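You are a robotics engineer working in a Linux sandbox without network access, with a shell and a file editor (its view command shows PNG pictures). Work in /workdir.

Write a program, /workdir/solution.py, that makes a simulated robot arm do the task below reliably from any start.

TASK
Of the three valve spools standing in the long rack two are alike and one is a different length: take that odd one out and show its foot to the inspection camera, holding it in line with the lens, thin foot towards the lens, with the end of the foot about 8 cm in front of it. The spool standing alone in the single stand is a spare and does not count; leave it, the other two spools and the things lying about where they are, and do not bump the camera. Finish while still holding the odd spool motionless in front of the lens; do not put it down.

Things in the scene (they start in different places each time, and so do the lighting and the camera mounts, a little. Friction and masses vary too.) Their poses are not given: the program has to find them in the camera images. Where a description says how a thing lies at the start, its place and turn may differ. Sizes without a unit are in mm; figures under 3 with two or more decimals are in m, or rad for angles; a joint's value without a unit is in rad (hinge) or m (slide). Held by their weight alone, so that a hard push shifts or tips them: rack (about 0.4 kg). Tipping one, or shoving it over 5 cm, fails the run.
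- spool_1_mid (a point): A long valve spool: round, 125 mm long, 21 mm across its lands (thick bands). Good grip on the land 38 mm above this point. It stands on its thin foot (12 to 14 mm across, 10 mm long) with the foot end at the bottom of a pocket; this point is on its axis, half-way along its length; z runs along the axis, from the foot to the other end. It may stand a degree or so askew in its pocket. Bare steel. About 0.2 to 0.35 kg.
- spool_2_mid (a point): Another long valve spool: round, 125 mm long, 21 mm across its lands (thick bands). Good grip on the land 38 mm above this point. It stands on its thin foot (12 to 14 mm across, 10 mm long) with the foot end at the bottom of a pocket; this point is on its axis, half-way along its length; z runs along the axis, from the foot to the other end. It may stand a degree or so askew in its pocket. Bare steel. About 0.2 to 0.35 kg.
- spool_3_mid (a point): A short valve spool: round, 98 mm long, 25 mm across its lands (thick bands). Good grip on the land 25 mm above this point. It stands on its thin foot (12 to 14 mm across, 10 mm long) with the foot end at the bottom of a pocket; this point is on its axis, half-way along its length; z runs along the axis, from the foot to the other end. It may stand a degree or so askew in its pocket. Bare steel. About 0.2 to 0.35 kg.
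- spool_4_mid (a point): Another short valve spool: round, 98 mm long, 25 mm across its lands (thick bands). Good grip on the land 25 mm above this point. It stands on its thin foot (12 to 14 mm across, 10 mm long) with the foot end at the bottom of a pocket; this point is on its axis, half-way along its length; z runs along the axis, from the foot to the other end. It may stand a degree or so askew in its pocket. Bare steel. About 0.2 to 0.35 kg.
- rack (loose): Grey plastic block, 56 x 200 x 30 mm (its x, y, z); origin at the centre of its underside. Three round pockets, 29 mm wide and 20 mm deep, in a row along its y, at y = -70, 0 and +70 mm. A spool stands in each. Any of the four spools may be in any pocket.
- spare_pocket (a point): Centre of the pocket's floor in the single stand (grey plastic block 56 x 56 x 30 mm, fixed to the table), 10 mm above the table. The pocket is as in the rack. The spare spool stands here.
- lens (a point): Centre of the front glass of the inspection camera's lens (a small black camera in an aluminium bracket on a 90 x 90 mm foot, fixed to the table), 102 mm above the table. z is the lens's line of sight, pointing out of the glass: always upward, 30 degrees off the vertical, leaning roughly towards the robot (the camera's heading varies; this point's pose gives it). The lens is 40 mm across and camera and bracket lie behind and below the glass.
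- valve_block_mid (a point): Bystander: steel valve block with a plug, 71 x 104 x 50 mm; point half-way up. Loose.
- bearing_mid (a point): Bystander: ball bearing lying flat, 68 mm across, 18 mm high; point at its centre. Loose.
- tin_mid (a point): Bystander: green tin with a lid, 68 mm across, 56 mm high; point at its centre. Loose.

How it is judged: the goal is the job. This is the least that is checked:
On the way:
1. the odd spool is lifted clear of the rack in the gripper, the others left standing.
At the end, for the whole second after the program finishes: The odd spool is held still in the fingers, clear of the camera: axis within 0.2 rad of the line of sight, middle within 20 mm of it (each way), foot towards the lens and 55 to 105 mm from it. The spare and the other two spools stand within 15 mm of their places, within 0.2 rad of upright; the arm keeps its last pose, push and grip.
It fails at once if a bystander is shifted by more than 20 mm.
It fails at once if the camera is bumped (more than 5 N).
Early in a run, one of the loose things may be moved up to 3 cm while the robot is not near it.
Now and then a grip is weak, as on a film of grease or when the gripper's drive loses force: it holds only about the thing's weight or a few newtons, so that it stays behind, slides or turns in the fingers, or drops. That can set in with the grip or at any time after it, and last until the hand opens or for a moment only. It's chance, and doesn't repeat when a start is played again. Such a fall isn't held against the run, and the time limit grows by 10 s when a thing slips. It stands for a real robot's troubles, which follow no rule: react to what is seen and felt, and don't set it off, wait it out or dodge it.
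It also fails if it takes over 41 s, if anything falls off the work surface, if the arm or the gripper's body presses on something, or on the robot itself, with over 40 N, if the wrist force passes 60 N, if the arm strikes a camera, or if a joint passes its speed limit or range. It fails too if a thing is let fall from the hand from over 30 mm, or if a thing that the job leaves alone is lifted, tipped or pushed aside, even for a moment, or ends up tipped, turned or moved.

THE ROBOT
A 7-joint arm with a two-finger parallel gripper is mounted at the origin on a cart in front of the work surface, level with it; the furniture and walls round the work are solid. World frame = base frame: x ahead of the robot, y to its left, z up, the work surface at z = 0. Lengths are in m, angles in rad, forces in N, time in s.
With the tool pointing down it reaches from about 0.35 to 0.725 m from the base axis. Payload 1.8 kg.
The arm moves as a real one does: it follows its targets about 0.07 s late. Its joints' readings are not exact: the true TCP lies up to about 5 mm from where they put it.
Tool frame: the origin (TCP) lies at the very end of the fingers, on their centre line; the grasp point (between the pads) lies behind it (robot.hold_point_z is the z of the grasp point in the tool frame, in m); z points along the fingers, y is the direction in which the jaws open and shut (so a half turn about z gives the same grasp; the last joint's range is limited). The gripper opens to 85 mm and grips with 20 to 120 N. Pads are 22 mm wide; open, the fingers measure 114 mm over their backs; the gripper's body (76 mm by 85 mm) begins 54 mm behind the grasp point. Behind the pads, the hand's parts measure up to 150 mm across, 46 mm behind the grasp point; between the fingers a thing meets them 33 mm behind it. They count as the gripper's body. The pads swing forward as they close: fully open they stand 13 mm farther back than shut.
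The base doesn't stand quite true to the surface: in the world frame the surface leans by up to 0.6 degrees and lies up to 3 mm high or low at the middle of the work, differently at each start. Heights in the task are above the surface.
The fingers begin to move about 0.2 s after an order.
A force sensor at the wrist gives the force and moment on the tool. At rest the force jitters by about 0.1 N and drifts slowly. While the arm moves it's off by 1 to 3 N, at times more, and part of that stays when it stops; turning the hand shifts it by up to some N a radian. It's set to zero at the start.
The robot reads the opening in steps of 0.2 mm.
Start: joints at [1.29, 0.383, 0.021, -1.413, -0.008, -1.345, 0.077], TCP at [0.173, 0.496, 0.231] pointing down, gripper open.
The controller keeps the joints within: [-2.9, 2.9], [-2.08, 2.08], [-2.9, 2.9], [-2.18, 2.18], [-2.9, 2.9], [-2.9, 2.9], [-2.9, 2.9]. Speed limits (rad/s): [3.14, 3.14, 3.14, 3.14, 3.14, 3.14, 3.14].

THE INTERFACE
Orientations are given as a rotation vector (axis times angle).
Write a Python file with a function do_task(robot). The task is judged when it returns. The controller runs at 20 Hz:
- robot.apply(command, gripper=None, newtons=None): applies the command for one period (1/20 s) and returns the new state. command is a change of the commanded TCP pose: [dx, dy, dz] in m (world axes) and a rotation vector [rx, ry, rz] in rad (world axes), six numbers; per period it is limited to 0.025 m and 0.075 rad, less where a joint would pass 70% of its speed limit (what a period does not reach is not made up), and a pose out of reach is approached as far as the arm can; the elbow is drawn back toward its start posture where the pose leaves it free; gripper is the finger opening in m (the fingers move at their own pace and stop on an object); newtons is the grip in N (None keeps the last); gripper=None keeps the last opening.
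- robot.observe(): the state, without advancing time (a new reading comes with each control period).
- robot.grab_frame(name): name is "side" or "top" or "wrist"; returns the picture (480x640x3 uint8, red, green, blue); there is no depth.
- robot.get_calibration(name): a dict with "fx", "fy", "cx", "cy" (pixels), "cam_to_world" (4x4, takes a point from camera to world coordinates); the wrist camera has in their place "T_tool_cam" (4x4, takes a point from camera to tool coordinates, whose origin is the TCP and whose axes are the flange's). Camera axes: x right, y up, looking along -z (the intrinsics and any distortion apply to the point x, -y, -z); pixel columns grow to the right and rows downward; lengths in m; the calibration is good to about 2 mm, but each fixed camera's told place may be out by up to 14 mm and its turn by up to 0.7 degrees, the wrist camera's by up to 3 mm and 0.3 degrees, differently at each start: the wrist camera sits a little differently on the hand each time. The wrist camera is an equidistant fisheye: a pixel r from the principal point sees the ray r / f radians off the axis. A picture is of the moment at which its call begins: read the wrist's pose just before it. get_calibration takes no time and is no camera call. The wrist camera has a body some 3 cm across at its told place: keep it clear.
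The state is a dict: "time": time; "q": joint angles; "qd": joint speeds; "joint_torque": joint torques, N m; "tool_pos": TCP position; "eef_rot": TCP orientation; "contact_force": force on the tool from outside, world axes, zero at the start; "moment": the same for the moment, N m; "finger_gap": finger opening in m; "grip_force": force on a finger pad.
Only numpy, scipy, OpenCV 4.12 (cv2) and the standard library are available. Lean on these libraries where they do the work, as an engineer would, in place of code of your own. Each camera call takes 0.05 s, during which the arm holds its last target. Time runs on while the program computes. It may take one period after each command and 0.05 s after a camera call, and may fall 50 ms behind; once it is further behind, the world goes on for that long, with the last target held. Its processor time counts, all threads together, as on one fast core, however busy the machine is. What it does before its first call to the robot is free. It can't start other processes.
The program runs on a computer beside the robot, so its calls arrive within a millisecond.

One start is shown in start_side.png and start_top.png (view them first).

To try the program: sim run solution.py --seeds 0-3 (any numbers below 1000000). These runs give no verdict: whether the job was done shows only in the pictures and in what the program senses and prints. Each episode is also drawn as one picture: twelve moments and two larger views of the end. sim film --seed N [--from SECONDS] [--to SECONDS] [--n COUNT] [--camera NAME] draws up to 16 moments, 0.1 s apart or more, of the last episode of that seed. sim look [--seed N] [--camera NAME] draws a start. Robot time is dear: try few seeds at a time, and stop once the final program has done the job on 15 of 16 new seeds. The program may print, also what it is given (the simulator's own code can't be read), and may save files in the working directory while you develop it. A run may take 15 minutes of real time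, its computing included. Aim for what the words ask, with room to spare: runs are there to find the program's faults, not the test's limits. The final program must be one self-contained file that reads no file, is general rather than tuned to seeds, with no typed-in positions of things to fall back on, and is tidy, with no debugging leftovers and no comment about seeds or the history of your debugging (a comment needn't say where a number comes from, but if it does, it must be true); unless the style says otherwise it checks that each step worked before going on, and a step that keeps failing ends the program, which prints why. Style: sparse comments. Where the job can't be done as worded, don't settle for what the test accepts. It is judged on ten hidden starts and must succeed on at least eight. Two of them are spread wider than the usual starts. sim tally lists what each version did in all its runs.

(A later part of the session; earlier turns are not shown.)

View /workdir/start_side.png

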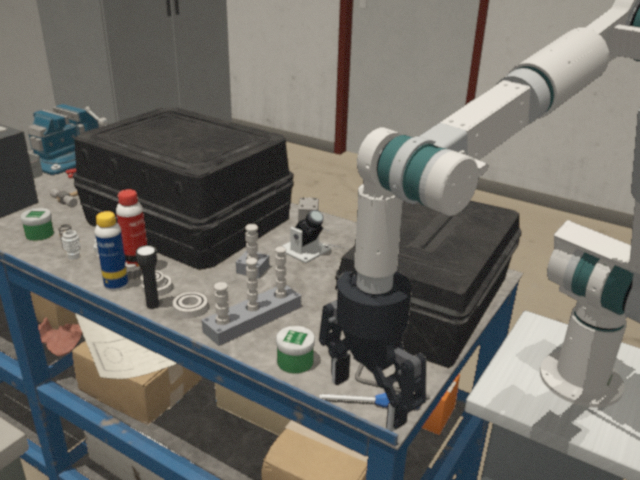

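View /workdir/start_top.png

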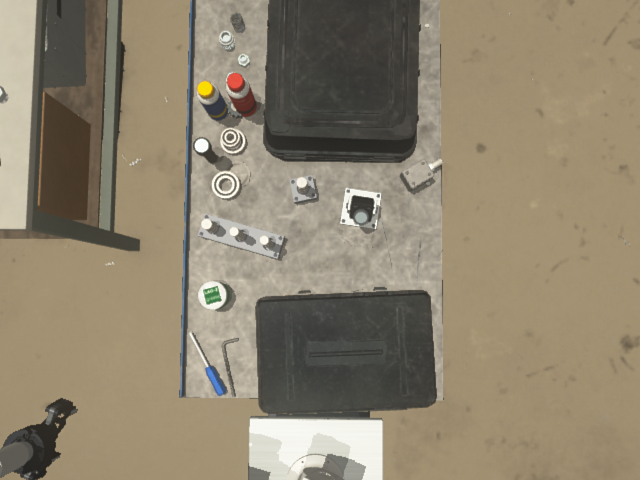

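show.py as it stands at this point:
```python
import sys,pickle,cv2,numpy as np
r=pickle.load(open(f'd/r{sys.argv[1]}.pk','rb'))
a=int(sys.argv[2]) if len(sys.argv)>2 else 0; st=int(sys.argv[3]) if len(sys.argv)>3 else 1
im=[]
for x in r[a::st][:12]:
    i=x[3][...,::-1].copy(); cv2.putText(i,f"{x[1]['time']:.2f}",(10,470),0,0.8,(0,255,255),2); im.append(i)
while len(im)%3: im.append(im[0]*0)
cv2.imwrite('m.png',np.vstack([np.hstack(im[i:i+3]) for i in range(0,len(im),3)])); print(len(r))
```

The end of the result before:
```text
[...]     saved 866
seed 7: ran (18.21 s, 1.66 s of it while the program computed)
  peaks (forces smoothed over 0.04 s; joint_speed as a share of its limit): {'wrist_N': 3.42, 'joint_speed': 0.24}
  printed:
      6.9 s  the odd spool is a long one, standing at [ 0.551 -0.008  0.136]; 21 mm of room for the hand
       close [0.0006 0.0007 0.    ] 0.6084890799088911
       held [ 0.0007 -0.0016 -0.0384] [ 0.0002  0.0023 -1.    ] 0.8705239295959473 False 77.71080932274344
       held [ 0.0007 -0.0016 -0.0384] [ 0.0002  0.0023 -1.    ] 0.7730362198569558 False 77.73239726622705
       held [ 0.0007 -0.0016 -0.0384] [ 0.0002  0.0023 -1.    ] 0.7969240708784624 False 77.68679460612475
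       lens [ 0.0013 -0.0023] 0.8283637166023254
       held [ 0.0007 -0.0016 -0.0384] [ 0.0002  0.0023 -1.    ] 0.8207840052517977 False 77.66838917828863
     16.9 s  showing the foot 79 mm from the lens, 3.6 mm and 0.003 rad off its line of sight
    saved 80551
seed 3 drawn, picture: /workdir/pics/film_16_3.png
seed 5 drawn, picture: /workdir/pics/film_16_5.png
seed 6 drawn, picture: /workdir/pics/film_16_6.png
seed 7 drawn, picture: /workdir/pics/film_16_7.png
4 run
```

```bash
cd /workdir; python3 show.py 81880 4; cp m.png m2.png; python3 show.py 52602 4; python3 - <<'E'
import pickle,numpy as np
np.set_printoptions(precision=1,suppress=True,linewidth=150)
l=pickle.load(open('d/l52602.pk','rb'))
for u,s in l:
  if 6.7<s['time']<13: print(round(s['time'],2),u[:3]*1000,s['tool_pos']*1000,s['contact_force'],round(s['finger_gap']*1000,1),round(s['grip_force']))
E
```

View /workdir/m.png

View /workdir/m2.png

```text
11
18
6.77 [0. 0. 0.] [425.2 -32.2 303.3] [ 1.  -0.5 -0.1] 85.4 0
6.82 [ 0.7 -1.2 -0.4] [425.3 -32.1 303.3] [ 1.1 -0.2  0.1] 85.4 0
6.87 [ 2.  -3.5 -1.3] [425.5 -32.5 303.1] [0.6 0.9 0. ] 85.4 0
6.92 [ 3.2 -5.6 -2. ] [426.3 -35.5 301.8] [-0.2  0.4 -0. ] 85.4 0
6.97 [ 4.3 -7.5 -2.7] [429.1 -40.3 299.4] [ 0.3  0.7 -0.6] 79.8 0
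7.02 [ 5.3 -9.1 -3.3] [433.6 -47.6 296.9] [ 1.1  0.6 -0.1] 73.1 0
7.07 [  6.1 -10.5  -3.7] [438.9 -57.3 293.9] [ 0.4 -0.1  0.2] 66.3 0
7.12 [  6.7 -11.6  -4.2] [444.8 -67.9 290.2] [-0.2 -0.8  0.2] 59.0 0
7.17 [  7.3 -12.6  -4.5] [451.4 -79.2 286.1] [-0.4  0.6  0.6] 51.7 0
7.22 [  7.7 -13.3  -4.7] [458.6 -91.5 281.6] [ 0.7 -0.2  0.3] 43.9 0
7.27 [  7.9 -13.7  -4.9] [ 466.2 -104.9  276.8] [ 1.5 -0.8  0.4] 39.3 0
7.32 [  8.1 -14.   -5. ] [ 474.  -118.7  271.9] [0.7 0.  0.6] 39.0 0
7.37 [  8.1 -14.   -5. ] [ 482.  -132.7  266.9] [ 1.5 -0.3  0.2] 39.0 0
7.42 [  7.9 -13.7  -4.9] [ 490.  -146.7  261.9] [ 0.6 -1.   0.5] 39.0 0
7.47 [  7.7 -13.3  -4.7] [ 497.8 -160.6  256.9] [ 1.8 -1.2 -0.1] 39.0 0
7.52 [  7.3 -12.6  -4.5] [ 505.6 -174.1  252. ] [ 1.1 -0.2  0.1] 39.0 0
7.57 [  6.7 -11.6  -4.2] [ 513.3 -187.6  247.4] [ 1.  -0.8 -0.1] 39.0 0
7.62 [  6.1 -10.5  -3.7] [ 520.8 -201.1  243.2] [ 2.3 -2.5 -0.9] 39.0 0
7.67 [ 5.3 -9.1 -3.3] [ 526.3 -212.8  239.3] [ 0.5 -0.6 -0.5] 39.0 0
7.72 [ 4.3 -7.5 -2.7] [ 530.8 -223.9  235.8] [ 2.1 -0.9 -0.7] 39.0 0
7.77 [ 3.2 -5.6 -2. ] [ 534.1 -234.1  233.2] [ 1.5 -2.3 -0.1] 39.0 0
7.82 [ 2.  -3.5 -1.3] [ 537.9 -238.6  230.9] [ 1.4 -1.4 -0.9] 39.0 0
7.87 [ 0.7 -1.2 -0.4] [ 540.3 -241.3  229.3] [ 1.8 -1.6 -0.7] 39.0 0
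7.92 [ 0.   0.  -0.9] [ 541.4 -242.2  228.9] [ 1.6 -1.3 -0.3] 39.0 0
7.97 [ 0.   0.  -2.5] [ 542.1 -241.2  228.7] [ 1.3 -0.6 -0.1] 39.0 0
8.02 [ 0.   0.  -3.9] [ 542.8 -239.5  228.2] [1.4 0.1 0.7] 39.0 0
8.07 [ 0.  0. -5.] [ 544.  -239.1  225.9] [ 1.5 -1.   1.2] 39.0 0
8.12 [ 0.   0.  -5.9] [ 545.2 -237.6  220.9] [ 1.5 -1.6  0.3] 39.0 0
8.17 [ 0.   0.  -6.5] [ 546.  -235.3  214.6] [ 1.  -0.6  0.4] 39.0 0
8.22 [ 0.   0.  -6.9] [ 546.3 -233.9  207.6] [ 1.4  0.1 -0.7] 39.0 0
8.27 [ 0.  0. -7.] [ 545.5 -235.2  200.8] [ 1.3 -0.4 -0.3] 39.0 0
8.32 [ 0.   0.  -6.9] [ 545.2 -236.   193.9] [ 1.3 -0.9  0.2] 39.0 0
8.37 [ 0.   0.  -6.5] [ 545.1 -236.   187. ] [ 1.4 -0.7 -0.2] 39.0 0
8.42 [ 0.   0.  -5.9] [ 545.1 -235.9  180.4] [ 1.1 -0.5 -0.7] 39.0 0
8.47 [ 0.  0. -5.] [ 545.2 -235.6  174.3] [ 1.5 -0.5 -0.2] 39.0 0
8.52 [ 0.   0.  -3.9] [ 545.2 -235.2  169. ] [ 0.9 -0.1 -0.6] 39.0 0
8.57 [ 0.   0.  -2.5] [ 544.9 -235.6  164.7] [ 1.6 -0.2 -0.8] 39.0 0
8.62 [ 0.   0.  -0.9] [ 544.4 -236.3  162. ] [ 1.1 -0.1 -0.7] 39.0 0
8.67 [0. 0. 0.] [ 544.1 -236.8  160.7] [ 1.4 -0.6 -0.5] 39.0 0
8.72 [0. 0. 0.] [ 544.1 -237.2  160.4] [ 1.4 -0.7  0.3] 39.0 0
8.77 [0. 0. 0.] [ 544.  -237.5  160. ] [ 1.4 -0.5 -0.2] 39.0 0
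8.82 [0. 0. 0.] [ 543.9 -237.6  159.7] [ 1.  -0.6  0.3] 39.0 0
8.87 [0. 0. 0.] [ 543.8 -237.7  159.4] [ 1.2 -0.7  0. ] 39.0 0
8.92 [0. 0. 0.] [ 543.7 -237.8  159.1] [ 1.1 -0.6  0.1] 39.0 0
8.97 [0. 0. 0.] [ 543.6 -237.8  158.8] [ 1.  -0.7  0.1] 39.0 0
9.02 [0. 0. 0.] [ 543.5 -237.8  158.6] [ 0.9 -0.6 -0. ] 39.0 0
9.07 [0. 0. 0.] [ 543.5 -237.8  158.3] [ 1.  -0.7 -0.2] 39.0 0
9.12 [0. 0. 0.] [ 543.5 -237.8  158.3] [ 1.1 -0.4  0.2] 39.0 0
9.17 [0. 0. 0.] [ 543.5 -237.8  158.7] [ 1.1 -0.4  0.4] 39.0 0
9.27 [0.1 0.  0. ] [ 543.5 -238.   159.3] [ 1.2 -0.5  0.3] 39.0 0
9.32 [0.2 0.1 0. ] [ 543.7 -237.9  159.6] [ 1.  -0.5  0.1] 39.0 0
9.37 [0.3 0.1 0. ] [ 543.9 -237.8  159.7] [ 1.1 -0.5  0.3] 39.0 0
9.42 [0.2 0.1 0. ] [ 544.1 -237.7  159.8] [ 1.3 -0.5  0.2] 39.0 0
9.47 [0.1 0.  0. ] [ 544.3 -237.5  159.8] [ 1.2 -0.3 -0.1] 39.0 0
9.52 [ 0.  -0.  -0.5] [ 544.5 -237.4  159.9] [ 1.  -0.6  0. ] 39.0 0
9.57 [ 0.  -0.  -1.4] [ 544.6 -237.6  159.8] [ 1.2 -0.6  0.4] 39.0 0
9.62 [ 0.  -0.  -2.2] [ 544.7 -237.7  158.9] [ 1.2 -0.9  0.5] 39.0 0
9.67 [ 0.  -0.  -2.9] [ 544.7 -237.7  157.5] [ 1.2 -0.7  0.4] 39.0 0
9.72 [ 0.  -0.  -3.5] [ 544.8 -237.7  155.8] [ 1.5 -0.4  0.1] 39.0 0
9.77 [ 0. -0. -4.] [ 544.8 -237.8  153.4] [ 1.3 -1.   0.9] 39.0 0
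9.82 [ 0.  -0.  -4.4] [ 544.7 -237.8  149.4] [ 0.7 -0.8  0.3] 39.0 0
9.87 [ 0.  -0.  -4.7] [ 544.7 -237.7  144.7] [ 1.  -0.4  0.5] 39.0 0
9.92 [ 0.  -0.  -4.9] [ 544.7 -237.5  139.5] [ 1.1 -0.2  0.1] 39.0 0
9.97 [ 0. -0. -5.] [ 544.6 -237.5  134.2] [ 0.9 -0.7 -0.1] 39.0 0
10.02 [ 0. -0. -5.] [ 544.6 -237.5  128.9] [ 1.  -0.6  0.4] 39.0 0
10.07 [ 0.  -0.  -4.9] [ 544.5 -237.5  123.6] [ 1.1 -0.7  0.4] 39.0 0
10.12 [ 0.  -0.  -4.7] [ 544.5 -237.5  118.5] [ 1.3 -0.4  0.1] 39.0 0
10.17 [ 0.  -0.  -4.4] [ 544.5 -237.5  113.6] [ 0.9 -0.6  0.2] 39.0 0
10.22 [ 0. -0. -4.] [ 544.5 -237.5  109.1] [ 1.4 -0.7 -0.1] 39.0 0
10.27 [ 0.  -0.  -3.5] [ 544.4 -237.5  105. ] [ 0.9 -0.8 -0.7] 39.0 0
10.32 [ 0.  -0.  -2.9] [ 544.4 -237.5  101.4] [ 0.9 -0.5 -0.2] 39.0 0
10.37 [ 0.  -0.  -2.2] [ 544.4 -237.5   98.5] [ 0.9 -0.7 -0.3] 39.0 0
10.42 [ 0.  -0.  -1.4] [ 544.4 -237.5   96.2] [ 1.2 -0.4 -0.3] 39.0 0
10.47 [ 0.  -0.  -0.5] [ 544.4 -237.5   94.7] [ 1.2 -0.3 -0.4] 39.0 0
10.52 [0. 0. 0.] [ 544.4 -237.5   94.1] [ 0.9 -0.3 -0.3] 39.0 0
10.57 [0. 0. 0.] [ 544.5 -237.6   94.1] [ 1.  -0.4  0.3] 39.0 0
10.62 [0. 0. 0.] [ 544.5 -237.7   93.9] [ 1.2 -0.5 -0.2] 39.0 0
10.67 [0. 0. 0.] [ 544.5 -237.6   93.8] [ 1.  -0.5 -0.3] 39.0 0
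10.72 [0. 0. 0.] [ 544.5 -237.6   93.7] [ 1.2 -0.6  0. ] 39.0 0
10.77 [0. 0. 0.] [ 544.5 -237.5   93.6] [ 1.2 -0.5  0.1] 39.0 0
10.82 [0. 0. 0.] [ 544.4 -237.5   93.5] [ 1.  -0.6  0. ] 39.0 0
10.87 [0. 0. 0.] [ 544.4 -237.5   93.4] [ 1.1 -0.6  0. ] 39.0 0
10.92 [0. 0. 0.] [ 544.3 -237.5   93.2] [ 1.  -0.5  0.2] 39.0 0
10.97 [0. 0. 0.] [ 544.3 -237.5   93.1] [ 1.2 -0.5 -0. ] 39.0 0
11.02 [0. 0. 0.] [ 544.4 -237.5   93. ] [ 0.9 -0.7 -0.1] 33.1 0
11.07 [0. 0. 0.] [ 544.3 -237.5   92.9] [ 1.  -0.6 -0.1] 25.8 0
11.12 [0. 0. 0.] [ 544.3 -237.4   93. ] [ 0.8 -0.1  4.2] 18.6 45
11.17 [0. 0. 0.] [ 544.6 -237.6   93.1] [ 1.5 -0.2  4.5] 17.8 78
11.22 [0. 0. 0.] [ 544.5 -237.6   93.1] [ 1.1 -0.4  2.8] 17.8 78
11.27 [0. 0. 0.] [ 544.6 -237.6   93.1] [ 1.1 -0.5  1.5] 17.8 78
11.32 [0. 0. 0.] [ 544.6 -237.6   93.1] [ 1.4 -0.5  1.2] 17.8 78
11.42 [0.  0.  0.3] [ 544.5 -237.6   93.2] [ 1.4 -0.5  0.2] 17.8 78
11.47 [0.  0.  0.9] [ 544.7 -237.    93.1] [ 1.  -0.3 -0.8] 19.2 21
11.52 [0.  0.  1.3] [ 544.7 -236.7   93.5] [ 1.3 -0.4 -2.1] 19.4 16
11.57 [0.  0.  1.7] [ 544.3 -236.8   94.4] [ 1.4 -0.6 -2.3] 19.4 15
11.62 [0.  0.  1.8] [ 543.4 -236.9   95.6] [ 1.5 -0.5 -1.9] 19.4 15
11.67 [0.  0.  1.9] [ 542.6 -236.7   97.2] [ 1.1 -0.2 -1.6] 18.3 62
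11.72 [0.  0.  1.8] [ 542.1 -236.5   99.2] [ 0.8 -0.8 -2.2] 18.0 78
11.77 [0.  0.  1.7] [ 542.  -236.4  101.5] [ 0.7 -0.5 -2.3] 18.0 78
11.82 [0.  0.  1.3] [ 542.4 -236.7  103.7] [ 0.8 -0.8 -2. ] 18.0 78
11.87 [0.  0.  0.9] [ 543.1 -237.1  105.6] [ 1.2 -1.  -1.7] 18.0 78
11.92 [0.  0.  0.3] [ 543.5 -237.3  106.9] [ 1.2 -1.  -1.9] 18.0 78
11.97 [0. 0. 0.] [ 543.8 -237.3  107.5] [ 1.1 -0.7 -1.9] 18.0 78
12.02 [0. 0. 0.] [ 543.9 -237.3  107.7] [ 1.3 -0.7 -2.1] 18.0 78
12.07 [0. 0. 0.] [ 544.  -237.2  107.7] [ 1.2 -0.6 -2.3] 18.0 78
12.28 [0. 0. 0.] [ 544.3 -237.4  107.9] [ 1.2 -0.7 -2.1] 18.0 78
12.32 [0. 0. 0.] [ 544.3 -237.4  107.9] [ 1.1 -0.6 -2.2] 18.0 78
12.38 [0. 0. 0.] [ 544.4 -237.5  108. ] [ 1.  -0.6 -2.3] 18.0 78
12.43 [0. 0. 0.] [ 544.4 -237.5  108. ] [ 1.2 -0.5 -2.2] 18.0 78
12.47 [0. 0. 0.] [ 544.5 -237.6  108.3] [ 1.3 -0.3 -0.3] 23.9 0
12.53 [0. 0. 0.] [ 544.6 -238.2  108.9] [ 1.2 -0.9  0. ] 31.2 0
12.57 [0. 0. 0.] [ 544.6 -238.3  109.1] [ 0.6 -0.7 -0. ] 38.2 0
12.62 [0. 0. 0.] [ 544.7 -238.   109. ] [ 1.  -0.8  0. ] 39.0 0
12.68 [0. 0. 0.] [ 544.9 -237.8  109. ] [ 1.1 -0.6 -0.1] 39.0 0
12.72 [0.  0.  1.5] [ 544.9 -237.8  109. ] [ 1.2 -0.9 -0.1] 39.0 0
12.78 [0.  0.  4.3] [ 544.7 -237.6  109.8] [ 1.2 -0.9 -0.6] 39.0 0
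12.82 [0.  0.  6.7] [ 544.2 -237.1  113.1] [ 1.2 -0.5 -1.5] 39.0 0
12.88 [0.  0.  8.8] [ 544.  -237.   119.4] [ 0.8 -0.3 -1.5] 39.0 0
12.93 [ 0.   0.  10.4] [ 544.1 -237.3  128.1] [ 1.4 -0.9 -0.8] 39.0 0
12.97 [ 0.   0.  11.7] [ 544.2 -237.5  138.4] [ 0.4 -0.9 -1.1] 39.0 0
```

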